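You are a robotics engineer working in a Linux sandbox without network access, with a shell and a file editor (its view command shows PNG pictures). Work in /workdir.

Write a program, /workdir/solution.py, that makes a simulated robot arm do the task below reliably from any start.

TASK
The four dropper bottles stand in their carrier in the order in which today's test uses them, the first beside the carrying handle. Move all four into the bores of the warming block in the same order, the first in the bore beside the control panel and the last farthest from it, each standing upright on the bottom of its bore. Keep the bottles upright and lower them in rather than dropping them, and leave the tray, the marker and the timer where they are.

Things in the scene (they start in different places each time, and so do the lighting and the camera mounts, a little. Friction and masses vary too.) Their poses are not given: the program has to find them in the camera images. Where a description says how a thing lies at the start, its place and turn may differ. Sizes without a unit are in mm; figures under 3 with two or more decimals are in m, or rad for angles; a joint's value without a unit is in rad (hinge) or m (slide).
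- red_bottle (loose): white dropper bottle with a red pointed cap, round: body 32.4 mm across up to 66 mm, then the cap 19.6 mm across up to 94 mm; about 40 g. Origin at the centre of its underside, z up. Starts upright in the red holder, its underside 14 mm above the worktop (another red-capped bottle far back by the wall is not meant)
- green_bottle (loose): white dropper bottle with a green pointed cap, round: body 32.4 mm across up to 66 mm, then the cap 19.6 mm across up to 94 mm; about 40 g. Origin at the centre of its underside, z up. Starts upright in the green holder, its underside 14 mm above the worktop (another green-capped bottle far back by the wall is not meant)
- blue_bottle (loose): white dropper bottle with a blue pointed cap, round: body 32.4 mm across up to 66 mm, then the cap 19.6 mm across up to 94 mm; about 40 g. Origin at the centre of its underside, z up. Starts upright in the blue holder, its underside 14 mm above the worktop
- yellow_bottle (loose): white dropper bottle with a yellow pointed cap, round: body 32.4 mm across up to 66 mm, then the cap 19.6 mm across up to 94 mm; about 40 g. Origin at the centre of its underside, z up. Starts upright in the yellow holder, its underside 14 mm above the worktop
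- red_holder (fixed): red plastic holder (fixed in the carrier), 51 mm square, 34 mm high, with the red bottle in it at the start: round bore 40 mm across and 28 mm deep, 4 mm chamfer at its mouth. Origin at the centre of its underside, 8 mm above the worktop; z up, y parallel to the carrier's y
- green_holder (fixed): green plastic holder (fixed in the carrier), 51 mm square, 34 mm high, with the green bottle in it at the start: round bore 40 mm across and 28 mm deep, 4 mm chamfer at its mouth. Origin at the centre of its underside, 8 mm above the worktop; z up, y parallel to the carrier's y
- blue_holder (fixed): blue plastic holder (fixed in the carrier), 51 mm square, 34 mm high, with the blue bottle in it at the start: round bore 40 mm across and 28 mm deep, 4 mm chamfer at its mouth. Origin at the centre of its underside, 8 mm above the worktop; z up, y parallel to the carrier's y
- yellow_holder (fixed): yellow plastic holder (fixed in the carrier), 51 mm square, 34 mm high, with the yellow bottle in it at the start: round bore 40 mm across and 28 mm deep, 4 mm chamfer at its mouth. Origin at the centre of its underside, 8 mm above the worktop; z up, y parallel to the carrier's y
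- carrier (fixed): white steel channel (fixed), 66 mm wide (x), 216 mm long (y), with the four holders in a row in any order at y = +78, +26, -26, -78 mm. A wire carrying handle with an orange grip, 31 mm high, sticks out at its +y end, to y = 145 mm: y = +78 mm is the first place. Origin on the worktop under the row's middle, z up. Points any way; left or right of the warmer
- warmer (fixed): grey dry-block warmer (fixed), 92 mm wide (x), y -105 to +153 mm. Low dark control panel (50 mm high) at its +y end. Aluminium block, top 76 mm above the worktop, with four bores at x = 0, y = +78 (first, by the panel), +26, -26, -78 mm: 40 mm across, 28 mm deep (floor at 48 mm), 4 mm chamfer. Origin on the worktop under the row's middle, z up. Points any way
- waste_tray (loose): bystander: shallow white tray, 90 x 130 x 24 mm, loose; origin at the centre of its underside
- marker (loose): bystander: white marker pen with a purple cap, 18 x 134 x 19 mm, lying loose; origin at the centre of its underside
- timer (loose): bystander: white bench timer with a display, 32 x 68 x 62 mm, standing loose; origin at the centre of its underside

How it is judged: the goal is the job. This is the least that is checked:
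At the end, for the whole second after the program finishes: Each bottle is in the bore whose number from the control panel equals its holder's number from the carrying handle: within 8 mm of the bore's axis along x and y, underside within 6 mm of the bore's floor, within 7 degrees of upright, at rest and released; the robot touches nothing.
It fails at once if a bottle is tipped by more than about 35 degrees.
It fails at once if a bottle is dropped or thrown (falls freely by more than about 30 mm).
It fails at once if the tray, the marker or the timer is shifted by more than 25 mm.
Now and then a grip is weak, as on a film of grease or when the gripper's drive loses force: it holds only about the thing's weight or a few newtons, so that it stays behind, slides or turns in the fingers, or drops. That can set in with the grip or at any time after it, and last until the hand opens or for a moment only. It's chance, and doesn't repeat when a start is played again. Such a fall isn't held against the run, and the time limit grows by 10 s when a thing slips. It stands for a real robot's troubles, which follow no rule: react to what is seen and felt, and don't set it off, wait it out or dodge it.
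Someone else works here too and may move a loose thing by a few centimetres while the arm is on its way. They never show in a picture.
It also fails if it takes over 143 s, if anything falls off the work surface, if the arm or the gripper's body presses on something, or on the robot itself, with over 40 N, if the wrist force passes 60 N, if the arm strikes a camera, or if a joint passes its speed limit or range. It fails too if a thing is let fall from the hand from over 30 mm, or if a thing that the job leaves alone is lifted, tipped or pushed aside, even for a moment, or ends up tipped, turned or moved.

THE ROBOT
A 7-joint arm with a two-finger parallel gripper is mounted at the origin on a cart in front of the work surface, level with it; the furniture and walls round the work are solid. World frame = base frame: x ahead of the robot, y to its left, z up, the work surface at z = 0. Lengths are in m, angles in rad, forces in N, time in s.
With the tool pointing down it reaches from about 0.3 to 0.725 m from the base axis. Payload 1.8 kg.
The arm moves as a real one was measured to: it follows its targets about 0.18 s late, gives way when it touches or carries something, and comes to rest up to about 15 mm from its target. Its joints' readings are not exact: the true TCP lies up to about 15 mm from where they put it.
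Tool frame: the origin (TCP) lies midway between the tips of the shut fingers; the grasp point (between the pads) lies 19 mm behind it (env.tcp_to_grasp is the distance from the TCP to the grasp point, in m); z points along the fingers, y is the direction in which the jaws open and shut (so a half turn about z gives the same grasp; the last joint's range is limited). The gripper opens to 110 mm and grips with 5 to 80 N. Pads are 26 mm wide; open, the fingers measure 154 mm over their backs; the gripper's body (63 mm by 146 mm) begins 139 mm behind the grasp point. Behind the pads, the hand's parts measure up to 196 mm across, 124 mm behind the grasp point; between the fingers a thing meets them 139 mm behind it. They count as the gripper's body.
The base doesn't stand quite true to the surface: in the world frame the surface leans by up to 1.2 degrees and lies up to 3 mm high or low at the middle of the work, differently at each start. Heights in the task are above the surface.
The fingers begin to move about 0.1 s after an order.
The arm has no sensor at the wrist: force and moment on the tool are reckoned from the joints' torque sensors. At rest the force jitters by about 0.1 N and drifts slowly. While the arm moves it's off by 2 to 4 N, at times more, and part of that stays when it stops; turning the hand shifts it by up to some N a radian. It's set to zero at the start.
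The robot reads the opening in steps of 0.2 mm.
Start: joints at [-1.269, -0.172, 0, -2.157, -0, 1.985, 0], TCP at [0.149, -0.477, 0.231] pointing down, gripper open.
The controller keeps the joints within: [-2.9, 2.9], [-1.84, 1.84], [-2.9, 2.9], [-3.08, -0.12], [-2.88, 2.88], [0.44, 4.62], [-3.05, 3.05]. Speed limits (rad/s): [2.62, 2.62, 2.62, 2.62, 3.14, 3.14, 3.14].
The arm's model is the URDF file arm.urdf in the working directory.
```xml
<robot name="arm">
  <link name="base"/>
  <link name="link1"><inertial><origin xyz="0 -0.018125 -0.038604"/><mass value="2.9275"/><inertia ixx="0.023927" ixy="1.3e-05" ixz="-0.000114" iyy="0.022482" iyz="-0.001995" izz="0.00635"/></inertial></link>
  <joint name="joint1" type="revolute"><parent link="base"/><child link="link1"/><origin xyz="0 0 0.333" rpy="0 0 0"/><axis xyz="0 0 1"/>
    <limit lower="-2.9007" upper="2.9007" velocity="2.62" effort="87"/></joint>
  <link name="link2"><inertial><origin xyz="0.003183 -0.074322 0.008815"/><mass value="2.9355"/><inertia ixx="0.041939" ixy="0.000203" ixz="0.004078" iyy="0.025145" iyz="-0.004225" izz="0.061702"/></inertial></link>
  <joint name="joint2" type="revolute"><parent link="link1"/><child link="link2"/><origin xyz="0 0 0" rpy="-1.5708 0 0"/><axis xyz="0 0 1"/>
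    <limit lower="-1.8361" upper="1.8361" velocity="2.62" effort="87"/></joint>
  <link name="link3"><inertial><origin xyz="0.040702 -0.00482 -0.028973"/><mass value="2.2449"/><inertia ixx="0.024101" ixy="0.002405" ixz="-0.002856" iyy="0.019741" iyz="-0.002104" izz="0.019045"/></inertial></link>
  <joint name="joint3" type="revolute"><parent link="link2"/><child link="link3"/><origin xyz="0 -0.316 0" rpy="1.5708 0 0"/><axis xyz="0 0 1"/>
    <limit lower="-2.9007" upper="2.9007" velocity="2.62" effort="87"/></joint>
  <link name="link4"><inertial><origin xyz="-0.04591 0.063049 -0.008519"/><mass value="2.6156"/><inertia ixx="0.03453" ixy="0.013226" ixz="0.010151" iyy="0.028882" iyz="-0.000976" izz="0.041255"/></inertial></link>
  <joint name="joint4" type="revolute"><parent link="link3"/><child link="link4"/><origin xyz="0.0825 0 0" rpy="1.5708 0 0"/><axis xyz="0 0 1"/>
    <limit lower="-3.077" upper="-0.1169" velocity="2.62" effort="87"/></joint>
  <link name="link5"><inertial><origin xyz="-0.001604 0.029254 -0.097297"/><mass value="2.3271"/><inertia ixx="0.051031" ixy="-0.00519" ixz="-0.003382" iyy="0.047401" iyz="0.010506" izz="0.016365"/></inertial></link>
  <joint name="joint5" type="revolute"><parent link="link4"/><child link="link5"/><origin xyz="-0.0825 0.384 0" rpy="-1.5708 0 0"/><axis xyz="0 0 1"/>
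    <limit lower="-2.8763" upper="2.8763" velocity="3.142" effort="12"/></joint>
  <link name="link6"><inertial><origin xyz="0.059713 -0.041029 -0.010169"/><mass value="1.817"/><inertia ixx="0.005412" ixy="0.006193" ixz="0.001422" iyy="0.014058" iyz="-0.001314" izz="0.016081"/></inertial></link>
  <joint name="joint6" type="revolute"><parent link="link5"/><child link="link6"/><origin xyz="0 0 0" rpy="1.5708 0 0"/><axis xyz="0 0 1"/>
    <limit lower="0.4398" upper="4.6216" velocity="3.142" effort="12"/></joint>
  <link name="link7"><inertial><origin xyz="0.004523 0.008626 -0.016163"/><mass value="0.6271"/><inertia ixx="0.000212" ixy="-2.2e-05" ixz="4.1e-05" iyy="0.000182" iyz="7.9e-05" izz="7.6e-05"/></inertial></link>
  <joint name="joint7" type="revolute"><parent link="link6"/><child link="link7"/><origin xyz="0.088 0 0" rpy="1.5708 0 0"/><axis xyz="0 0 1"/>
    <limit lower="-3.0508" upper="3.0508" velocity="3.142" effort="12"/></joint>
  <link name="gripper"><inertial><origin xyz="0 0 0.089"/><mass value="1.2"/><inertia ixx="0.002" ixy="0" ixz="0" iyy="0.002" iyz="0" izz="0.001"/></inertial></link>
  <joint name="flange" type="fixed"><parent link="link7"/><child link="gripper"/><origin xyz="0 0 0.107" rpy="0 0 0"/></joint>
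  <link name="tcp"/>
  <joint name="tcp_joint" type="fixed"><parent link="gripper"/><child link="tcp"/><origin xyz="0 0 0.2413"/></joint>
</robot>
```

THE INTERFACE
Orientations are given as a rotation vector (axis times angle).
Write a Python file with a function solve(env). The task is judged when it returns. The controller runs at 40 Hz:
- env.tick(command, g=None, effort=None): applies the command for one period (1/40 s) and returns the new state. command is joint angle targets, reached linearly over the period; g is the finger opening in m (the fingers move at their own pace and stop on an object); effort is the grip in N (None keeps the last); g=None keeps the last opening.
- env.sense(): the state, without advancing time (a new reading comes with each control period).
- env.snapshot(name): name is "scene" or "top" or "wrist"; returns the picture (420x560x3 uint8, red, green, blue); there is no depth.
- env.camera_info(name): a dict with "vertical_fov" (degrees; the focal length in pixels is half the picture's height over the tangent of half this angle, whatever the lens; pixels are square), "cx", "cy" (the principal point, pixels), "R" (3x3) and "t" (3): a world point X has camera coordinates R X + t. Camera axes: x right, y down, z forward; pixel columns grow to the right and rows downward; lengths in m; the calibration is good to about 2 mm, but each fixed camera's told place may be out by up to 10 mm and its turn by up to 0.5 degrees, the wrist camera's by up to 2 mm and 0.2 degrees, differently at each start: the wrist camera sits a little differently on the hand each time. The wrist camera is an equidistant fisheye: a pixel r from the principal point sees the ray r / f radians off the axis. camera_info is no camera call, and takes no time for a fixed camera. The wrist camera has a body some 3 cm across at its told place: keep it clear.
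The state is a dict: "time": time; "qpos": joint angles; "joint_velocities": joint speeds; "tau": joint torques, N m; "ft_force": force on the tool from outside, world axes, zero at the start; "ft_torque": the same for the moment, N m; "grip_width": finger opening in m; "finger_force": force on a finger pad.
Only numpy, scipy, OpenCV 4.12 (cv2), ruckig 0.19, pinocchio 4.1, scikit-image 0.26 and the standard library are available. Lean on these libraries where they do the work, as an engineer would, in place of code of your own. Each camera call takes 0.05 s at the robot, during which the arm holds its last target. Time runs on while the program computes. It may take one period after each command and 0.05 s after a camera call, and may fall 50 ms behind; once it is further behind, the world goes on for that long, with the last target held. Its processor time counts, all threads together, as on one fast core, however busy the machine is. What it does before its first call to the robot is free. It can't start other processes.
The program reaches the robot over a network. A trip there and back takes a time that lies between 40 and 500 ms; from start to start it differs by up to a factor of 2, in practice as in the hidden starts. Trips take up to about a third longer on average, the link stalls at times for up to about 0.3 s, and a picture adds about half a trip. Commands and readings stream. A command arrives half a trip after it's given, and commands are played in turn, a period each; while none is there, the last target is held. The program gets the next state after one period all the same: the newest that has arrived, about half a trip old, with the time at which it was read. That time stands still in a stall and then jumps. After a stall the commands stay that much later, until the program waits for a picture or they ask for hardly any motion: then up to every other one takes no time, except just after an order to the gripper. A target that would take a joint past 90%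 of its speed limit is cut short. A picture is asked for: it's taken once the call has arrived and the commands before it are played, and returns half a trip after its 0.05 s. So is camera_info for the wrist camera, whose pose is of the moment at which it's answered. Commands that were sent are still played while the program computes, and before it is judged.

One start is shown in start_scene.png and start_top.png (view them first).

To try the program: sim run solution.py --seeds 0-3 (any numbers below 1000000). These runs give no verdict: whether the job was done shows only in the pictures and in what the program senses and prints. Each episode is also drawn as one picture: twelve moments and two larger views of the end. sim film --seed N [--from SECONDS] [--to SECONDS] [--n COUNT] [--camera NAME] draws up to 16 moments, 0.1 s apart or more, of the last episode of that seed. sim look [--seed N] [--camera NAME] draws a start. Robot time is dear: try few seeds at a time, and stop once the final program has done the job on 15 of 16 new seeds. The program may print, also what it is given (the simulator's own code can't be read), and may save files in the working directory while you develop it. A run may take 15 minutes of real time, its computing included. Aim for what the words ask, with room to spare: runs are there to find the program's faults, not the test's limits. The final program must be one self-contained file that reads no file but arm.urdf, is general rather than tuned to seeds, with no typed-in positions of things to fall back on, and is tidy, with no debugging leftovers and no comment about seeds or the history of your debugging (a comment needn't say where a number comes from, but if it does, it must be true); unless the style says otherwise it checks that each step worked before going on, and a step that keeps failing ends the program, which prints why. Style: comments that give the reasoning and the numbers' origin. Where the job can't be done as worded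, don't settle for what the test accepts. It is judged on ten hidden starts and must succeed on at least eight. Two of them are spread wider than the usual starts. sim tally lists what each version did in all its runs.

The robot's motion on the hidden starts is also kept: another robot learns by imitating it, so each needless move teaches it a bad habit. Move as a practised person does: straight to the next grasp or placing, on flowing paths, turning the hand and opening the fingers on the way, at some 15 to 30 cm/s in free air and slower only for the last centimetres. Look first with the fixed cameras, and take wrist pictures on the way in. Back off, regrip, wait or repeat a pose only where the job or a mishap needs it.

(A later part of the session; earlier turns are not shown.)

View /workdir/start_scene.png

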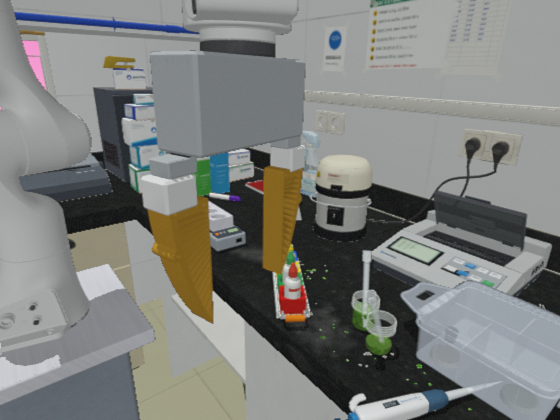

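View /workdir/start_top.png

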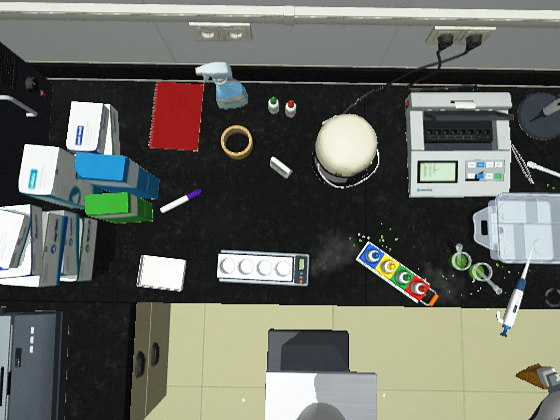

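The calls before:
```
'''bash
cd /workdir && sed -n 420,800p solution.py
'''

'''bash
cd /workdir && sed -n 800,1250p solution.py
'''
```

```text
        dx, dy = (cv2.Sobel(layer, -1, i, 1 - i, scale=blur / 8) for i in (1, 0))
        # Each edge is scaled by its own peak, or shadows would outweigh the faint chamfers.
        peak = cv2.dilate(cv2.magnitude(dx, dy), np.ones((2 * round(1.5 * blur) + 1,) * 2))
        gain = view.free[box] / (peak + 0.5 * view.unit[box])
        slope = sample(cv2.merge([dx * gain, dy * gain]), steps @ change[mine] + pixels[mine, None])
        rise = (slope @ normals[mine, :, None])[..., 0]
        score += (np.minimum(rise, 0) ** 2).sum(axis=0)
    return moved(pose, steps[np.argmax(score)].astype(float), pivot)


def edge_offsets(view, outline, pixels, normals, reach):
    """How far along its normal each point's edge lies (pixels), and how clear it is (0..1)."""
    offsets = span(reach + 1, 0.5)
    tangents = normals[:, None, ::-1] * [1, -1]
    line = pixels[:, None] + offsets[:, None] * normals[:, None]
    profile = np.zeros(line.shape[:2])
    for name in np.unique(outline.layers):
        mine = outline.layers == name
        # Averaged along the edge against pixel noise.
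        profile[mine] = np.mean([sample(view.layers[name], line[mine] + shift * tangents[mine])
                                 for shift in (-1, 0, 1)], axis=0)
    fall = (profile[:, :-2] - profile[:, 2:]) / (sample(view.unit, pixels[:, None]) + 1e-6)
    middle = fall[:, 1:-1]
    peaks = np.where((middle >= fall[:, :-2]) & (middle >= fall[:, 2:]), np.maximum(middle, 0), 0)
    clear = peaks / (peaks + 0.5)
    best = np.argmax(clear * (1 - 0.5 * (offsets[2:-2] / reach) ** 2), axis=1)
    rows = np.arange(len(best))
    a, b, c = (fall[rows, best + k] for k in range(3))
    vertex = np.clip((c - a) / np.maximum(2 * (2 * b - a - c), 1e-6), -0.5, 0.5)
    return offsets[2:-2][best] + 0.5 * vertex, clear[rows, best]


def refine(view, pose, outline_at, pivot, prior, sigmas):
    """Robust Gauss-Newton fit of a pose: (pose, share of the visible outline that was found).

    What the picture does not show stays near `prior`, which is trusted to `sigmas`.
    """
    trust = np.array(sigmas) ** -2.0
    for reach in (3, 3, 2, 2):
        outline = outline_at(pose)
        pixels, normals = in_picture(view, pose, outline)
        free = view.is_free(pixels)
        offsets, clear = edge_offsets(view, outline, pixels, normals, reach)
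        jacobian = np.einsum("pk,pkj->pj", normals, pixel_change(view, pose, outline, pivot))
        rest = pose.actInv(prior)
        pull = trust * np.r_[rest.act(pivot) - pivot, pin.log3(rest.rotation)]
        step = np.zeros(6)
        for _ in range(3):
            errors = offsets - jacobian @ step
            weighted = jacobian.T * (2 * free * clear / (1 + (3 * errors / reach) ** 2) ** 2)
            step = np.linalg.solve(weighted @ jacobian + np.diag(trust), weighted @ offsets + pull)
        pose = moved(pose, step, pivot)
    found = free & (clear > 0.4) & (np.abs(offsets - jacobian @ step) < 0.8)
    return pose, found.sum() / max(free.sum(), 20)


def fit_fixture(view, prior, outline_at, top, rough):
    """Fit the carrier or the warmer, starting from a rough (overhead) or an earlier wrist pose."""
    pivot = top * UP
    if rough:
        # The overhead camera may be 21 mm out and the joint readings another 15 mm. The lean
        # comes from the surface (up to 1.2 degrees) and from the readings.
        wide, fine = span(0.033, 0.003), span(0.003, 0.0015)
        pose = search(view, prior, outline_at(prior), pivot, 2.5, wide, wide,
                      span(0.012, 0.012), yaw=span(0.03, 0.03))
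        pose = search(view, pose, outline_at(pose), pivot, 1.2, fine, fine,
                      span(0.008, 0.004), yaw=span(0.015, 0.015))
        return refine(view, pose, outline_at, pivot, prior, [0.02, 0.02, 0.008, 0.012, 0.012, 0.04])
    near = span(0.0045, 0.0015)
    pose = search(view, prior, outline_at(prior), pivot, 1.2, near, near)
    return refine(view, pose, outline_at, pivot, prior, [0.003] * 3 + [0.005] * 3)


def fit_standing(view, prior, colour):
    """Fit a bottle by its cap. It stands upright on a known floor, within a bore's play."""
    def outline_at(pose):
        # In a holder the tip is seen against its own colour, the rest against the white shoulder.
        cap = silhouette(view, pose, CAPS[colour], colour)
        return part_of(cap, cap.normals[:, 2] < 0.1)

    play = span(0.005, 0.001)
    pose = search(view, prior, outline_at(prior), CAP_MIDDLE, 1.2, play, play)
    return refine(view, pose, outline_at, CAP_MIDDLE, prior, [0.004, 0.004, 0.001] + [FIXED] * 3)


def fit_held(view, prior, colour):
    """Fit the bottle between the fingers, where it may have slid or turned about the jaws' axis.

    The cap's width tells the slide, but only to some 3 mm, and its length tells the turn. If both
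    are small, they are taken to be nil, which makes the sideways position more exact.
    """
    def outline_at(pose):
        return silhouette(view, pose, CAPS[colour], colour)

    near = span(0.005, 0.001)
    start = search(view, prior, outline_at(prior), CAP_MIDDLE, 1.2, near, near)
    firm = refine(view, start, outline_at, CAP_MIDDLE, prior, [0.004, 0.004, 0.001] + [FIXED] * 3)
    if firm[1] > 0.85 and abs(prior.actInv(firm[0]).translation[0]) < 0.002:
        return firm
    start = search(view, prior, outline_at(prior), CAP_MIDDLE, 1.2, span(0.012, 0.001),
                   span(0.003, 0.0015), np.arange(-0.032, 0.009, 0.004), tilt=span(0.3, 0.1))
    # It slides down and turns about the middle of the pads; nothing pulls it sideways.
    loose = refine(view, start, outline_at, 0.050 * UP, prior,
                   [0.0007, 0.004, 0.03, FIXED, 0.1, FIXED])
    change = prior.actInv(loose[0])
    slipped = abs(change.translation[2]) > 0.006 or abs(pin.log3(change.rotation)[1]) > 0.08
    return loose if loose[1] > firm[1] + (-0.1 if slipped else 0.1) else firm


def fit_best_guess(view, guesses, outline_at, pivot, sigmas):
    """Refine whichever of the guessed poses has the clearest edges under its outline."""
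    def clearness(pose):
        outline = outline_at(pose)
        return edge_offsets(view, outline, *in_picture(view, pose, outline), 3)[1].mean()

    guess = max(guesses, key=clearness)
    return refine(view, guess, outline_at, pivot, guess, sigmas)


def fit_wedged(view, seat, colour):
    """Fit, by its cap, a bottle that has fallen askew into a holder or a bore."""
    pivot = 0.015 * UP                      # about where its axis crosses that of the bore
    tilts = [np.r_[0, 0, 0, tilt * np.cos(way), tilt * np.sin(way), 0]
             for tilt in np.radians(np.arange(14, 40, 3))
             for way in np.arange(0, 2 * np.pi, 0.05 / tilt)]
    raised = seat * pin.SE3(np.eye(3), 0.005 * UP)
    return fit_best_guess(view, [moved(raised, tilt, pivot) for tilt in tilts],
                          lambda pose: silhouette(view, pose, CAPS[colour], colour), pivot,
                          [0.002, 0.002, 0.004, 0.1, 0.1, FIXED])


def fit_on_worktop(view, spot, colour):
    """Fit a bottle that stands or lies on the worktop with its cap near a point of the worktop."""
    def outline_at(pose):
        body = silhouette(view, pose, BODY, GREY)
        return join([silhouette(view, pose, CAPS[colour], colour),
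                     part_of(body, body.normals[:, 2] < 0.8)])      # but for where the cap is

    lying = [turn(angle) @ pitch(np.pi / 2) for angle in np.radians(np.arange(0, 360, 4))]
    # For each way to be: the cap's height, the rotations, and what is free to vary in the fit.
    ways = ((CAP_MIDDLE[2], [np.eye(3)], [0.01, 0.01, FIXED, FIXED, FIXED, FIXED]),
            (BODY_RADIUS, lying, [FIXED, 0.01, 0.01, 0.2, FIXED, FIXED]))
    around, fits = span(0.05, 0.001), [(None, 0.0)]
    for height, rotations, sigmas in ways:
        patch = view.patch(pin.SE3(np.eye(3), spot), around, around, height)
        for cap in blobs(hue_mask(patch, HUES[colour]), spot + grid(around, around, height), 120):
            guesses = [pin.SE3(rotation, cap - rotation @ CAP_MIDDLE) for rotation in rotations]
            fits.append(fit_best_guess(view, guesses, outline_at, CAP_MIDDLE, sigmas))
    return max(fits, key=lambda fit: fit[1])


# -------------------------------------------------------------------------------------------------
# Motion
# -------------------------------------------------------------------------------------------------
PERIOD = 1 / 40
# Limits of a stroke: speed, acceleration, jerk.
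ACROSS = (0.28, 0.9, 5.0)
VERTICAL = (0.22, 1.0, 7.0)
APPROACH = (0.10, 0.6, 5.0)                 # the last centimetres, between other things
FEELING = (0.05, 0.4, 5.0)                  # for a contact that may come anywhere
TOUCH = (0.025, 0.3, 5.0)
TURNING = (1.3, 4.0, 22.0)                  # rad; under half of the wrist's speed limit
TILTING = (0.6, 1.5, 8.0)                   # rad; slower, as it swings the whole forearm
POINTING_DOWN = np.diag([1.0, -1.0, -1.0])


def wrist_angle(hand):
    """About where the last joint is when the hand has this pose."""
    return (bearing(hand.translation) - heading(hand.rotation) + np.pi) % (2 * np.pi) - np.pi


def turn_between(start, goal):
    """The turn about the vertical from pose to pose, the way round that the last joint allows."""
    swing = bearing(goal.translation) - bearing(start.translation)
    return swing - (wrist_angle(goal) - wrist_angle(start))


class Stroke:
    """A jerk-limited move from rest to rest. Calling it gives the share done at a time."""

    def __init__(self, *moves):
        """Each move is (distance, limits); they are made in step, at the pace of the slowest."""
        limits = np.min([np.array(lim) / max(abs(size), 1e-4) for size, lim in moves], axis=0)
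        request = InputParameter(1)
        request.current_position, request.target_position = [0.0], [1.0]
        request.max_velocity, request.max_acceleration, request.max_jerk = limits[:, None].tolist()
        self.trajectory = Trajectory(1)
        Ruckig(1).calculate(request, self.trajectory)
        self.duration = self.trajectory.duration

    def __call__(self, time):
        return self.trajectory.at_time(min(max(time, 0.0), self.duration))[0][0]

    def time_at(self, share):
        times = np.linspace(0, self.duration, 40)
        return np.interp(share, [self(t) for t in times], times)


class Path:
    """Up, across and down in one flowing move, the hand turning on the way across.

    The strokes overlap as far as they can while the TCP stays on the start's vertical below the
    height `leave` and on the goal's vertical below `arrive`. With `touch`, the path ends by
    creeping down that much farther.
    """

    def __init__(self, start, goal, apex=0.0, leave=0.0, arrive=0.0, down=VERTICAL, touch=0.0):
        self.start, self.touch = start, touch
        self.shift = (goal.translation - start.translation) * [1, 1, 0]
        self.yaw = turn_between(start, goal)
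        self.tilt = pin.log3(turn(-self.yaw) @ goal.rotation @ start.rotation.T)
        z0, z1 = start.translation[2], goal.translation[2]
        apex = max(apex, z0, z1)
        self.rise, self.fall = apex - z0, apex - z1
        distance, tilt = np.linalg.norm(self.shift), np.linalg.norm(self.tilt)
        self.up, self.down = Stroke((self.rise, VERTICAL)), Stroke((self.fall, down))
        self.across = Stroke((distance, ACROSS), (self.yaw, TURNING), (tilt, TILTING))
        self.creep = Stroke((touch, TOUCH))

        # The first and the last 2 mm, of the TCP or of a point 5 cm from it, count as no move.
        sweep = max(distance, 0.05 * (abs(self.yaw) + tilt), 0.004)
        slack = self.across.time_at(0.002 / sweep)
        self.across_from = max(self.up.time_at((leave - z0) / max(self.rise, 1e-6)) - slack, 0.0)
        across_end = self.across_from + self.across.duration
        low = self.down.time_at((apex - arrive) / max(self.fall, 1e-6))
        self.down_from = max(across_end - slack - low, self.up.duration * (self.rise > 1e-3))
        down_end = self.down_from + self.down.duration
        self.creep_from = max(down_end - 0.25, 0.0)     # takes over while the descent slows down
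        self.duration = max(across_end, down_end, self.creep_from + self.creep.duration)

    def __call__(self, time):
        share = self.across(time - self.across_from)
        height = (self.rise * self.up(time) - self.fall * self.down(time - self.down_from)
                  - self.touch * self.creep(time - self.creep_from))
        return pin.SE3(turn(share * self.yaw) @ pin.exp3(share * self.tilt) @ self.start.rotation,
                       self.start.translation + share * self.shift + height * UP)


class Arm:
    """Follows paths of the TCP to a millimetre or two, although it is soft and its joints stick.

    The arm behaves like springs and dampers in the joints and at the flange, with dry friction;
    the figures below reproduce recorded joint sweeps. Each target is set ahead of the path by as
    much as the springs must stretch to move the arm along it. As this needs no feedback, the
    link's delay does it no harm.
    """

    JOINT_STIFFNESS = np.array([40.0, 30, 50, 25, 35, 25, 10])
    JOINT_DAMPING = np.array([6.3, 7.3, 7.5, 6.0, 3.8, 2.75, 1.5])
    FLANGE_STIFFNESS = np.array([400.0, 400, 400, 15, 15, 15])
    FLANGE_DAMPING = np.array([37.0, 37, 37, 2, 2, 2])
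    ROTOR_INERTIA = np.array([0.16, 0.2, 0.13, 0.12, 0.05, 0.05, 0.07])
    FRICTION = np.array([0.82, 1.2, 0.7, 1.28, 1.01, 0.42, 0.54])
    TORQUE_BIAS = np.array([-0.05, 0.11, -0.08, -0.18, 0.05, -0.165, -0.12])
    BUMP = 25.0                             # N; well above the force's error, well below the 40 N

    def __init__(self, env):
        self.model = pin.buildModelFromUrdf("arm.urdf")
        self.data = self.model.createData()
        self.tcp, self.flange = self.model.getFrameId("tcp"), self.model.getFrameId("gripper")
        self.env = env
        self.state = env.sense()
        self.relax()
        # The arm is still at rest, so the camera's told pose gives its place on the hand.
        self.lens = env.camera_info("wrist")
        self.mount = self.hand().actInv(told_pose(self.lens))

    def forward(self, q):
        pin.framesForwardKinematics(self.model, self.data, q)
        return self.data.oMf[self.tcp].copy()

    def hand(self):
        """The TCP's pose by the newest joint readings (`pose` is the planned one)."""
        return self.forward(self.state["qpos"])

    def jacobian(self, q, frame):
        return pin.computeFrameJacobian(self.model, self.data, q, frame, pin.LOCAL_WORLD_ALIGNED)

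    def inverse(self, pose, q):
        """Joints for a pose near that of q. Joint 3 is held at zero, which keeps the elbow up."""
        for _ in range(3):
            now = self.forward(q)
            error = np.r_[pose.translation - now.translation,
                          pin.log3(pose.rotation @ now.rotation.T), -0.07 * q[2]]
            rows = np.vstack([self.jacobian(q, self.tcp), np.eye(7)[2]])
            q = q + np.linalg.solve(rows.T @ rows + 1e-6 * np.eye(7), rows.T @ error)
        room = np.minimum(q - self.model.lowerPositionLimit, self.model.upperPositionLimit - q)
        if room.min() < 0.03 or np.abs(error[:6]).max() > 0.002:
            raise Failure(f"cannot reach {pose.translation.round(3)}")
        return q

    def can_follow(self, *paths):
        """Whether the paths, one after the other, keep the joints in range and at a safe speed."""
        q, interval = self.planned[-1], 0.1
        try:
            for path in paths:
                for time in np.arange(0, path.duration + interval, interval):
                    before, q = q, self.inverse(path(time), q)
                    if (np.abs(q - before) > 0.7 * interval * self.model.velocityLimit).any():
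                        return False
        except Failure:
            return False
        return True

    def relax(self):
        """Take the pose that the arm is in as the planned one, so that it stops pressing."""
        self.planned = [self.state["qpos"].copy()] * 3      # the last three steps
        self.pose = self.hand()
        self.sliding = np.zeros(7)          # the share of each joint's friction being overcome

    def step(self, pose=None, opening=None, effort=None):
        """One control period: on to `pose` (or stay), with an order for the fingers if any."""
        latest = self.planned[-1]
        if pose is not None:
            self.pose, latest = pose, self.inverse(pose, latest)
        before, q, after = self.planned = self.planned[1:] + [latest]
        speed = (after - before) / (2 * PERIOD)
        acceleration = (after - 2 * q + before) / PERIOD ** 2
        # Friction changes sides over the first 2 mrad of a move, so that the target does not jump.
        self.sliding = np.clip(self.sliding + (after - q) / 0.001, -1, 1)
        flange = self.jacobian(q, self.flange).copy()
        stiffness = np.diag(self.JOINT_STIFFNESS) + flange.T * self.FLANGE_STIFFNESS @ flange
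        damping = np.diag(self.JOINT_DAMPING) + flange.T * self.FLANGE_DAMPING @ flange
        torque = pin.rnea(self.model, self.data, q, speed, acceleration).copy()
        torque -= pin.computeGeneralizedGravity(self.model, self.data, q)
        torque += (self.ROTOR_INERTIA * acceleration + damping @ speed
                   + self.FRICTION * self.sliding + self.TORQUE_BIAS)
        self.state = self.env.tick(q + np.linalg.solve(stiffness, torque), opening, effort)

    def follow(self, path, alarm=None, opening=None):
        """Follow a path. If alarm() comes true, brake along it and return False."""
        time, pace, alarmed, force = 0.0, 1.0, False, self.state["ft_force"]
        while time < path.duration and pace > 0:
            time += pace * PERIOD
            self.step(path(time), opening)
            opening = None
            if np.linalg.norm(self.state["ft_force"] - force) > self.BUMP:
                self.relax()
                self.step()
                raise Failure(f"bumped into something at {self.pose.translation.round(3)}")
            alarmed = alarmed or (alarm is not None and alarm())
            pace -= alarmed * PERIOD / 0.25
        return not alarmed

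    def wait_for(self, condition, seconds):
        """Stay until the condition holds, at most so long. Returns whether it does."""
        for _ in range(round(seconds / PERIOD)):
            if condition():
                return True
            self.step()
        return condition()

    def catch_up(self):
        """Wait until the readings show the end of the last move, however late the link is."""
        for _ in range(4):                  # the arm's own dead time
            self.step()
        self.env.camera_info("wrist")       # answered only when all commands have been played
        self.state = self.env.sense()

    def look(self):
        """A wrist picture at the end of a move, with the hand's pose at that moment."""
        self.step()
        image = self.env.snapshot("wrist")
        self.state = self.env.sense()
        return WristView(image, self.lens, self.hand(), self.mount, self.state["grip_width"])

    def look_overhead(self):
        info = self.env.camera_info("top")
        return View(self.env.snapshot("top"), info, told_pose(info))


# -------------------------------------------------------------------------------------------------
# Room for the hand, needed only to get a dropped bottle back
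# -------------------------------------------------------------------------------------------------
class Surroundings:
    """What stands on the worktop, as a map of the distance to the things of each height."""

    # The hand at its narrow opening as balls (x, y, z, radius) in the tool frame: the fingers and
    # the body on either side, then the camera and the wrist.
    BALLS = np.array(
        [(0, side * y, z, radius) for side in (-1, 1) for y, z, radius in (
```

```text
        [(0, side * y, z, radius) for side in (-1, 1) for y, z, radius in (
            (0.018, -0.008, 0.010), (0.023, -0.035, 0.012), (0.027, -0.065, 0.016),
            (0.032, -0.100, 0.022), (0.039, -0.140, 0.030), (0.040, -0.190, 0.044))]
        + [(0.075, 0.007, -0.221, 0.025), (0, 0, -0.270, 0.055), (0, 0, -0.350, 0.075)])

    def __init__(self, view, error, carrier, warmer, bottles):
        """`error` is what must be added to places in the overhead view; `bottles` are standing."""
        def bright(height, least_size):
            plan = view.patch(pin.SE3(np.eye(3), -error), PLAN_X, PLAN_Y, height).max(axis=2) > 120
            disc = cv2.getStructuringElement(cv2.MORPH_ELLIPSE, (round(least_size / CELL),) * 2)
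            plan = cv2.morphologyEx(plan.astype(np.uint8), cv2.MORPH_OPEN, disc)
            # What reaches back to the robot's base is the floor, seen beyond the worktop's edge.
            labels = cv2.connectedComponents(plan)[1]
            floor = (plan > 0) & np.isin(labels, labels[:20])
            return (plan > 0) & ~floor, floor

        def within(fixture, half_x, y0, y1):
            x, y, _ = np.moveaxis(to_world(fixture.inverse(), cells), 2, 0)
            return (np.abs(x) < half_x) & (y > y0) & (y < y1)

        # One picture does not tell heights. Small things are taken to be as high as the timer,
        # and those wider than the tray as high as the centrifuge (24 cm by triangulation).
        cells = grid(PLAN_X, PLAN_Y, 0.0)
        (low, floor), (tall, _) = bright(0.02, 0.012), bright(0.2, 0.1)
        low &= ~within(carrier, 0.055, -0.130, 0.165) & ~within(warmer, 0.065, -0.130, 0.170)
        things = [(0.062, low), (0.24, cv2.dilate(tall.astype(np.uint8), np.ones((9, 9))) > 0),
                  (HANDLE_TOP, within(carrier, 0.033, -0.108, 0.108)
                   | within(carrier, 0.022, 0.108, 0.145)),
                  (HOLDER_TOP, within(carrier, HOLDER_HALF, -0.104, 0.104)),
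                  (PANEL_TOP, within(warmer, 0.046, -0.105, 0.153)),
                  (BLOCK_TOP, within(warmer, BLOCK[2], -BLOCK[3], BLOCK[3]))]
        things += [(b.translation[2] - carrier.translation[2] + BOTTLE_HEIGHT,
                    within(b, BODY_RADIUS, -BODY_RADIUS, BODY_RADIUS)) for b in bottles]
        self.tops = np.array([top for top, _ in things]) + carrier.translation[2]
        self.distances = np.dstack([self.distance_map(mask) for _, mask in things])
        self.to_edge = self.distance_map(floor)

    @staticmethod
    def distance_map(mask):
        return CELL * cv2.distanceTransform((~mask).astype(np.uint8), cv2.DIST_L2, 5)

    @staticmethod
    def cells_of(points):
        return tuple(np.clip(np.rint((points[:, i] - axis[0]) / CELL).astype(int), 0, len(axis) - 1)
                     for i, axis in enumerate((PLAN_X, PLAN_Y)))

    def room(self, hand):
        """The open hand's distance from everything; more than 15 mm counts as no better."""
        centres = to_world(hand, self.BALLS[:, :3])
        gaps = np.hypot(self.distances[self.cells_of(centres)],
                        np.maximum(centres[:, 2:] - self.tops, 0))
        return (gaps - self.BALLS[:, 3:]).min(initial=0.015)

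    def free_spot(self, near):
        """A roomy place near a point, away from the edge and at a reach where the hand can lean."""
        spots = np.array([turn(bearing(near) + angle) @ [reach, 0, 0]
                          for angle in span(0.5, 0.04) for reach in np.arange(0.44, 0.57, 0.02)])
        cells = self.cells_of(spots)
        room = np.minimum(self.distances[cells].min(axis=1), self.to_edge[cells]).clip(max=0.10)
        return spots[np.argmax(room - 0.1 * np.linalg.norm((spots - near)[:, :2], axis=1))]


# -------------------------------------------------------------------------------------------------
# The job
# -------------------------------------------------------------------------------------------------
GRIP_HEIGHT = 0.036     # TCP above a bottle's foot: 8 mm above a bore's rim, 30 mm of body in grip
OPENING = 0.058         # 13 mm to spare on either side of the body
NARROW_OPENING = 0.046  # for a dropped bottle, which may lie close to something
GRIP_FORCE = 25.0       # N; ample for 40 g
LEAST_FORCE = 3.0       # N; a bottle was seen to hold at 4.6 N and to stay behind at 1.7 N
BODY_WIDTH = 0.024      # the pads give, so the body reads 27 to 32 mm and the cap under 20 mm
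SLIDE = 0.030           # how far a bottle can slide down before the fingers' opening tells of it
NEARBY = 0.03           # as good as straight above
LEAST_ROOM = -0.004     # for the hand astray; the soft arm takes no harm from grazing by so much
LOOKS, TRIES = 4, 7     # pictures per approach, and approaches per bottle, before giving up


class Slip(Exception):
    """The fingers have lost their hold on the bottle's body, with the TCP at `where`."""

    def __init__(self, where):
        self.where = where


class Job:
    def __init__(self, env):
        self.arm = Arm(env)
        self.first_view = self.arm.look_overhead()
        self.carrier, self.colours = find_carrier(self.first_view)
        self.warmer = find_warmer(self.first_view)
        self.carrier_rough = self.warmer_rough = True
        self.overhead_error = np.zeros(3)   # what the wrist camera adds to the overhead one's places
        self.in_carrier, self.in_warmer = {0, 1, 2, 3}, set()
        self.held = None                    # pose of the bottle in the tool frame
        self.held_doubt = 0.0               # how uncertain its height is; only if held by the cap
        self.choose_sides()

    def choose_sides(self):
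        """Choose the hand's rotation in each fixture's frame.

        With the jaws across a row, the camera can face either way along it. The best pair turns
        the hand least (once from the start, seven times between the rows) and keeps the last
        joint clear of its limits.
        """
        def cost(pair):
            picks, puts = ([standing(fixture, k, 0) * pin.SE3(side, np.zeros(3)) for k in (0, 3)]
                           for fixture, side in zip((self.carrier, self.warmer), pair))
            strain = max(abs(wrist_angle(hand)) for hand in picks + puts) - 2.7
            return (abs(turn_between(self.arm.pose, picks[0]))
                    + 7 * abs(turn_between(picks[0], puts[0])) + 1000 * (strain > 0))

        sides = [turn(angle) @ POINTING_DOWN for angle in (np.pi / 2, -np.pi / 2)]
        self.at_carrier, self.at_warmer = min(((a, b) for a in sides for b in sides), key=cost)

    def holder(self, k):
        return standing(self.carrier, k, HOLDER_FLOOR)

    def bore(self, k):
        return standing(self.warmer, k, BORE_FLOOR)

    def standing_bottles(self):
        return [self.holder(k) for k in self.in_carrier] + [self.bore(k) for k in self.in_warmer]

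    def on_worktop(self, point):
        """The point of the worktop under a point; its height is taken from the two fixtures'."""
        feet = np.array([self.carrier.translation, self.warmer.translation])
        nearness = [1 / (apart(foot, point) + 0.01) for foot in feet]
        return np.r_[point[:2], np.average(feet[:, 2], weights=nearness)]

    def run(self):
        for k in range(4):
            self.transfer(k)
        self.check_result()

    def transfer(self, k):
        """Bring bottle k into its bore, from wherever it is or gets to."""
        spot = self.holder(k).translation   # where it is thought to be; None if that is unknown
        for _ in range(TRIES):
            if spot is None:
                spot = self.search_overhead(k)
            in_holder = apart(spot, self.holder(k).translation) < 0.01
            bottle = self.approach_holder(k) if in_holder else None
            if bottle is not None:
                grasp = bottle * pin.SE3(self.at_carrier, GRIP_HEIGHT * UP)
                spot = self.pick_and_place(k, bottle, grasp, OPENING)
            else:
                spot = self.recover(k, spot)
            if k in self.in_warmer:
                return
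        raise Failure(f"the {self.colours[k]} bottle is not in its bore after {TRIES} tries")

    def pick_and_place(self, k, bottle, grasp, opening):
        """One try with a standing bottle. Returns where it is then, or None if that is unknown."""
        if not self.grip(bottle, grasp, opening):
            return bottle.translation
        self.in_carrier.discard(k)
        for _ in range(LOOKS):
            try:
                self.approach_bore(k, grasp.translation)
                if self.set_down(self.hand_for_bore(k)):
                    # Held by the cap, the rim feels much like the floor; then a look must tell.
                    if not self.held_doubt:
                        self.in_warmer.add(k)
                    self.release()
                    return self.bore(k).translation
                print(f"the {self.colours[k]} bottle did not go into its bore; looking again")
            except Slip as slip:
                print(f"the {self.colours[k]} bottle slipped")
                self.arm.catch_up()
                width = self.arm.state["grip_width"]
                if width < CAP_RADIUS:      # nothing is left between the fingers
                    self.release()
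                    return next((p.translation for p in (bottle, self.bore(k))
                                 if apart(p.translation, slip.where) < NEARBY), None)
                if apart(grasp.translation, self.arm.pose.translation) < NEARBY:
                    self.put_back(grasp)
                    return bottle.translation
                if width < BODY_WIDTH:      # caught somewhere on the cap: go on, it hangs lower
                    self.held.translation[2], self.held_doubt = 0.075, 0.013
        raise Failure(f"the {self.colours[k]} bottle does not go into its bore")

    # Getting about ------------------------------------------------------------------------------

    def route(self, goal):
        """A path to a pose that takes the hand, and the bottle in it, over all standing bottles."""
        feet = [bottle.translation for bottle in self.standing_bottles()]

        def clear_height(point, radius):
            floors = [foot[2] for foot in feet if apart(foot, point) < radius]
            return max(floors + [self.on_worktop(point)[2]]) + BOTTLE_HEIGHT + hang + 0.005

        hang, spare = 0.0, 0.015
        if self.held is not None:
            hang, spare = self.held.translation[2] + self.held_doubt, SLIDE - 0.005
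        start, end = self.arm.pose.translation, goal.translation
        swing = np.linalg.norm(pin.log3(goal.rotation @ self.arm.pose.rotation.T))
        if apart(start, end) < NEARBY and swing < 0.2:
            return Path(self.arm.pose, goal, leave=min(clear_height(start, NEARBY), end[2]))
        return Path(self.arm.pose, goal, apex=clear_height(start, np.inf) + spare,
                    leave=clear_height(start, 0.17), arrive=clear_height(end, 0.17))

    def survey(self, fixture, side):
        """The hand's pose that has the camera high above the middle of a row, for a second look."""
        return fixture * pin.SE3(side, 0.22 * UP + side @ [-0.075, 0, 0])

    def hold_lost(self):
        """Whether the fingers have closed further, as they do when the bottle slides out."""
        return self.arm.state["grip_width"] < (CAP_RADIUS if self.held_doubt else BODY_WIDTH)

    def carry(self, path, source=None):
        """Follow a path with a bottle; raises Slip if it slides out of the fingers.

        While still above the `source`, where the bottle can go back, a grip that has lost its
        force counts as a slip too. Later on, the bore is the nearest safe place.
        """
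        def alarm():
            here = self.arm.hand().translation
            weak = (self.arm.state["finger_force"] < LEAST_FORCE and source is not None
                    and apart(source, self.arm.pose.translation) < 0.005)
            if weak or self.hold_lost():
                slips.append(Slip(here))
            return bool(slips)

        slips = []
        if not self.arm.follow(path, alarm):
            raise slips[0]

    # Picking ------------------------------------------------------------------------------------

    def approach_holder(self, k):
        """Go above holder k and return the pose of the bottle in it, or None if there is none."""
        surveying = False
        for _ in range(LOOKS):
            # While the carrier's pose is rough, so is the height of the fingers above the caps.
            rough = self.carrier_rough
            above = self.holder(k) * pin.SE3(self.at_carrier,
                                             (BOTTLE_HEIGHT + (0.040 if rough else 0.022)) * UP)
            goal = self.survey(self.carrier, self.at_carrier) if surveying else above
            self.arm.follow(self.route(goal), opening=OPENING)
            view = self.arm.look()
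            pose, share = fit_fixture(
                view, self.carrier,
                lambda p: carrier_outline(view, p, self.colours, self.in_carrier | {k}),
                HOLDER_TOP, rough)
            self.carrier_rough = share < GOOD_FIT
            if not self.carrier_rough:
                if rough and self.warmer_rough:     # both poses came from the same picture
                    self.overhead_error += pose.translation - self.carrier.translation
                    self.warmer.translation += pose.translation - self.carrier.translation
                self.carrier = pose
                bottle, share = fit_standing(view, self.holder(k), self.colours[k])
                # After a rough approach, a finger may be hiding the cap.
                if not surveying and (share >= GOOD_FIT or not rough):
                    return bottle if share >= GOOD_FIT else None
            surveying = self.carrier_rough
        raise Failure("the wrist camera does not find the carrier")

    def grip(self, bottle, grasp, opening):
        """Go down to a grasp and close. Returns False, with the hand open, if the hold is bad."""
        arm, force = self.arm, self.arm.state["ft_force"]
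        top = max(bottle.translation[2], bottle.act(BOTTLE_HEIGHT * UP)[2] - 0.010)
        path = Path(arm.pose, grasp, arrive=max(top, grasp.translation[2] + 0.04), down=APPROACH)
        if not arm.follow(path, lambda: arm.state["ft_force"][2] > force[2] + 10, opening):
            print("the fingers met something on the way down")
            return False
        arm.step(opening=0.0, effort=GRIP_FORCE)
        arm.wait_for(lambda: arm.state["grip_width"] < 2 * BODY_RADIUS + 0.002, 2.0)
        arm.wait_for(lambda: arm.state["finger_force"] > GRIP_FORCE / 2, 0.3)
        if (self.hold_lost() or arm.state["finger_force"] < LEAST_FORCE
                or arm.state["grip_width"] > 2 * BODY_RADIUS + 0.002):
            print("the grip did not take")
            self.release()
            return False
        # The jaws centre the bottle, and its own turn about its axis is of no account.
        self.held = arm.hand().actInv(bottle)
        axis = self.held.rotation[:, 2]
        self.held = pin.SE3(pitch(np.arctan2(axis[0], axis[2])), self.held.translation * [1, 0, 1])
        return True

    def put_back(self, grasp):
        """Lower a badly held bottle to where it stood, however far it has slid, and let go."""
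        arm, force = self.arm, self.arm.state["ft_force"][2]
        arm.follow(Path(arm.pose, grasp, arrive=arm.pose.translation[2], down=FEELING),
                   lambda: arm.state["ft_force"][2] > force + 5)
        arm.catch_up()
        arm.relax()
        self.release()

    # Placing ------------------------------------------------------------------------------------

    def hand_for_bore(self, k):
        """The hand's pose that stands the held bottle upright on the floor of bore k."""
        rotation = self.warmer.rotation @ self.at_warmer @ pitch(np.pi) @ self.held.rotation.T
        return pin.SE3(rotation, self.bore(k).translation - rotation @ self.held.translation)

    def approach_bore(self, k, source):
        """Carry the bottle above bore k, and measure it and the warmer in the same picture."""
        surveying = False
        for _ in range(LOOKS):
            above = self.hand_for_bore(k)
            above.translation += (BLOCK_TOP - BORE_FLOOR + SLIDE + 0.003 + self.held_doubt) * UP
            goal = self.survey(self.warmer, self.at_warmer) if surveying else above
            self.carry(self.route(goal), source)
            view = self.arm.look()
            if not self.held_doubt:         # held by the cap, it is hidden between the fingers
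                bottle, share = fit_held(view, view.hand * self.held, self.colours[k])
                if share >= GOOD_FIT:
                    self.held = view.hand.actInv(bottle)
            pose, share = fit_fixture(
                view, self.warmer,
                lambda p: warmer_outline(view, p, self.in_warmer, [view.hand * self.held]),
                BLOCK_TOP, self.warmer_rough)
            self.warmer_rough = share < GOOD_GREY_FIT
            if not self.warmer_rough:
                self.warmer = pose
                if not surveying:
                    return
            surveying = self.warmer_rough
        raise Failure("the wrist camera does not find the warming block")

    def set_down(self, seated):
        """Lower the hand to a pose until the bottle is felt to stand. False if it stops elsewhere.

        The pictures give the floor's height to a few millimetres. The hand creeps from 6 mm above
        it to 5 mm below; the soft arm stays behind when the bottle stands, pressing with some 4 N.
        """
        arm, doubt = self.arm, self.held_doubt
        goal, floor = seated.copy(), seated.translation[2]
        goal.translation[2] = min(floor + 0.006 + doubt, arm.pose.translation[2])
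        rim = floor + BLOCK_TOP - BORE_FLOOR + 0.005 + doubt
        force = arm.state["ft_force"][2]
        path = Path(arm.pose, goal, arrive=rim, down=APPROACH, touch=0.011)
        while arm.pose.translation[2] > floor - 0.020 - doubt:
            free = arm.follow(path, lambda: arm.state["ft_force"][2] > force + 10 or self.hold_lost())
            arm.catch_up()
            if self.hold_lost():
                arm.relax()
                raise Slip(arm.pose.translation)
            height = arm.hand().translation[2]
            if height > arm.pose.translation[2] + 0.0015 or not free:
                arm.relax()
                return height < floor + 0.015 + doubt   # the rim would stop it 24 mm too high
            path = Path(arm.pose, arm.pose, touch=0.008)
        return False

    def release(self):
        self.arm.step(opening=OPENING)
        if not self.arm.wait_for(lambda: self.arm.state["grip_width"] > 0.036, 2.0):
            raise Failure("the fingers do not open")
        self.held, self.held_doubt = None, 0.0

    def check_result(self):
        """Rise clear of the last bottle, and check the bottles that can be seen from there."""
        above = self.bore(3) * pin.SE3(self.at_warmer, (BOTTLE_HEIGHT + 0.035) * UP)
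        self.arm.follow(self.route(above))
        view = self.arm.look()
        for k, colour in enumerate(self.colours):
            in_sight = view.is_free(view.project(self.bore(k).act(BOTTLE_HEIGHT * UP))[None])[0]
            if in_sight and fit_standing(view, self.bore(k), colour)[1] < 0.5:
                raise Failure(f"the {colour} bottle is not seen upright in its bore")
        print("all four bottles are in the warmer:", ", ".join(self.colours))

    # Getting a dropped bottle back --------------------------------------------------------------

    def recover(self, k, spot):
        """Look for bottle k at a spot and bring it a step further. Returns where it is then."""
        bottle = self.inspect(k, spot)
        if bottle is None:
            return None
        tilt = np.arccos(min(bottle.rotation[2, 2], 1))
        if tilt > np.radians(60):
            return self.stand_up(bottle)
        if tilt < np.radians(5) and apart(bottle.translation, self.bore(k).translation) < 0.008:
            self.in_warmer.add(k)
            return bottle.translation
        return self.pick_and_place(k, bottle, *self.grasp_astray(bottle))

    def search_overhead(self, k):
        """Draw the arm back out of the overhead camera's view, and find bottle k's cap."""
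        back = turn(bearing(self.arm.pose.translation)) @ np.array([0.30, 0.0, 0.23])
        self.arm.follow(self.route(pin.SE3(turn(heading(self.arm.pose.rotation)) @ POINTING_DOWN,
                                           back)), opening=OPENING)
        for cap in new_colour(self.first_view, self.arm.look_overhead(), self.colours[k]):
            if 0.3 < np.hypot(*cap[:2]) < 0.76:
                return cap + self.overhead_error
        return self.holder(k).translation   # the one place where its cap adds no colour

    def lookout(self, spot):
        """A pose from which to see a spot: the fingers clear everything and do not hide it."""
        rotation = turn(bearing(spot)) @ POINTING_DOWN
        return pin.SE3(rotation, self.on_worktop(spot) + rotation @ [-0.03, 0, -0.19])

    def inspect(self, k, spot):
        """Look at a spot with the wrist camera. Returns bottle k's pose, or None."""
        spot = self.on_worktop(spot)
        self.arm.follow(self.route(self.lookout(spot)), opening=NARROW_OPENING)
        view = self.arm.look()
        seats = [self.bore(j) for j in range(4) if j not in self.in_warmer]
        seats += [self.holder(j) for j in range(k + 1)]
        seats = [seat for seat in seats if apart(seat.translation, spot) < 0.055]
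        for fit in (fit_standing, fit_wedged):
            bottle, share = max((fit(view, seat, self.colours[k]) for seat in seats),
                                key=lambda found: found[1], default=(None, 0))
            if share >= GOOD_FIT:
                return bottle
        # The body's rounded ends are not modelled, so less of this outline is found.
        bottle, share = fit_on_worktop(view, spot, self.colours[k])
        return bottle if share >= 0.45 else None

    def surroundings(self):
        return Surroundings(self.first_view, self.overhead_error, self.carrier, self.warmer,
                            self.standing_bottles())

    def grasp_astray(self, bottle):
        """The hand's pose and opening for a more or less upright bottle, wherever it is."""
        point = bottle.act(GRIP_HEIGHT * UP)
        for fixture, side in ((self.carrier, self.at_carrier), (self.warmer, self.at_warmer)):
            local = fixture.actInv(point)
            if abs(local[0]) < 0.025 and abs(local[1]) < 0.10:
                # In a holder or a bore, perhaps askew: wide jaws closing on the row right it.
                return fixture * pin.SE3(side, local * [0, 1, 1]), 0.105
        hands = [pin.SE3(turn(bearing(point) + angle) @ POINTING_DOWN, point)
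                 for angle in np.radians(np.arange(-120, 121, 10))]
        room = self.surroundings().room
        hand = max(hands, key=lambda h: room(h) - 0.001 * abs(turn_between(self.arm.pose, h)))
        if room(hand) < LEAST_ROOM:
            raise Failure("there is no room for the fingers around the dropped bottle")
        return hand, NARROW_OPENING

    def ways_to_right(self, bottle):
        """Pairs of hand poses (take, put) for a lying bottle that have room, the best first.

        The hand takes it leaning towards its cap, swings through a quarter turn about the jaws'
        axis, and stands it up leaning the other way by the rest of that turn. Where the arm cannot
        lean so, the bottle is taken from above and laid down across the line of reach, where it can.
        """
        def hand(point, yaw, lean, flip):
            return pin.SE3(turn(yaw) @ pitch(lean) @ POINTING_DOWN @ turn(flip), point)

        around = self.surroundings()
        middle = bottle.act(GRIP_HEIGHT * UP) - 0.004 * UP      # the pads reach just past its axis
        spot, along = self.on_worktop(around.free_spot(middle)), bearing(bottle.rotation[:, 2])
        ways = []
        for flip in (0, np.pi):
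            for lean in np.radians((45, 35, 55, 25)):
                take = hand(middle, along, lean, flip)
                for yaw in along + np.radians(np.arange(0, 360, 30)):
                    put = hand(spot + GRIP_HEIGHT * UP, yaw, lean - np.pi / 2, flip)
                    ways.append((4 * abs(lean - np.pi / 4), take, put, put))
            for yaw in bearing(spot) + np.radians((-110, -90, -70, 70, 90, 110)):
                laid = spot + (BODY_RADIUS - 0.004) * UP
```

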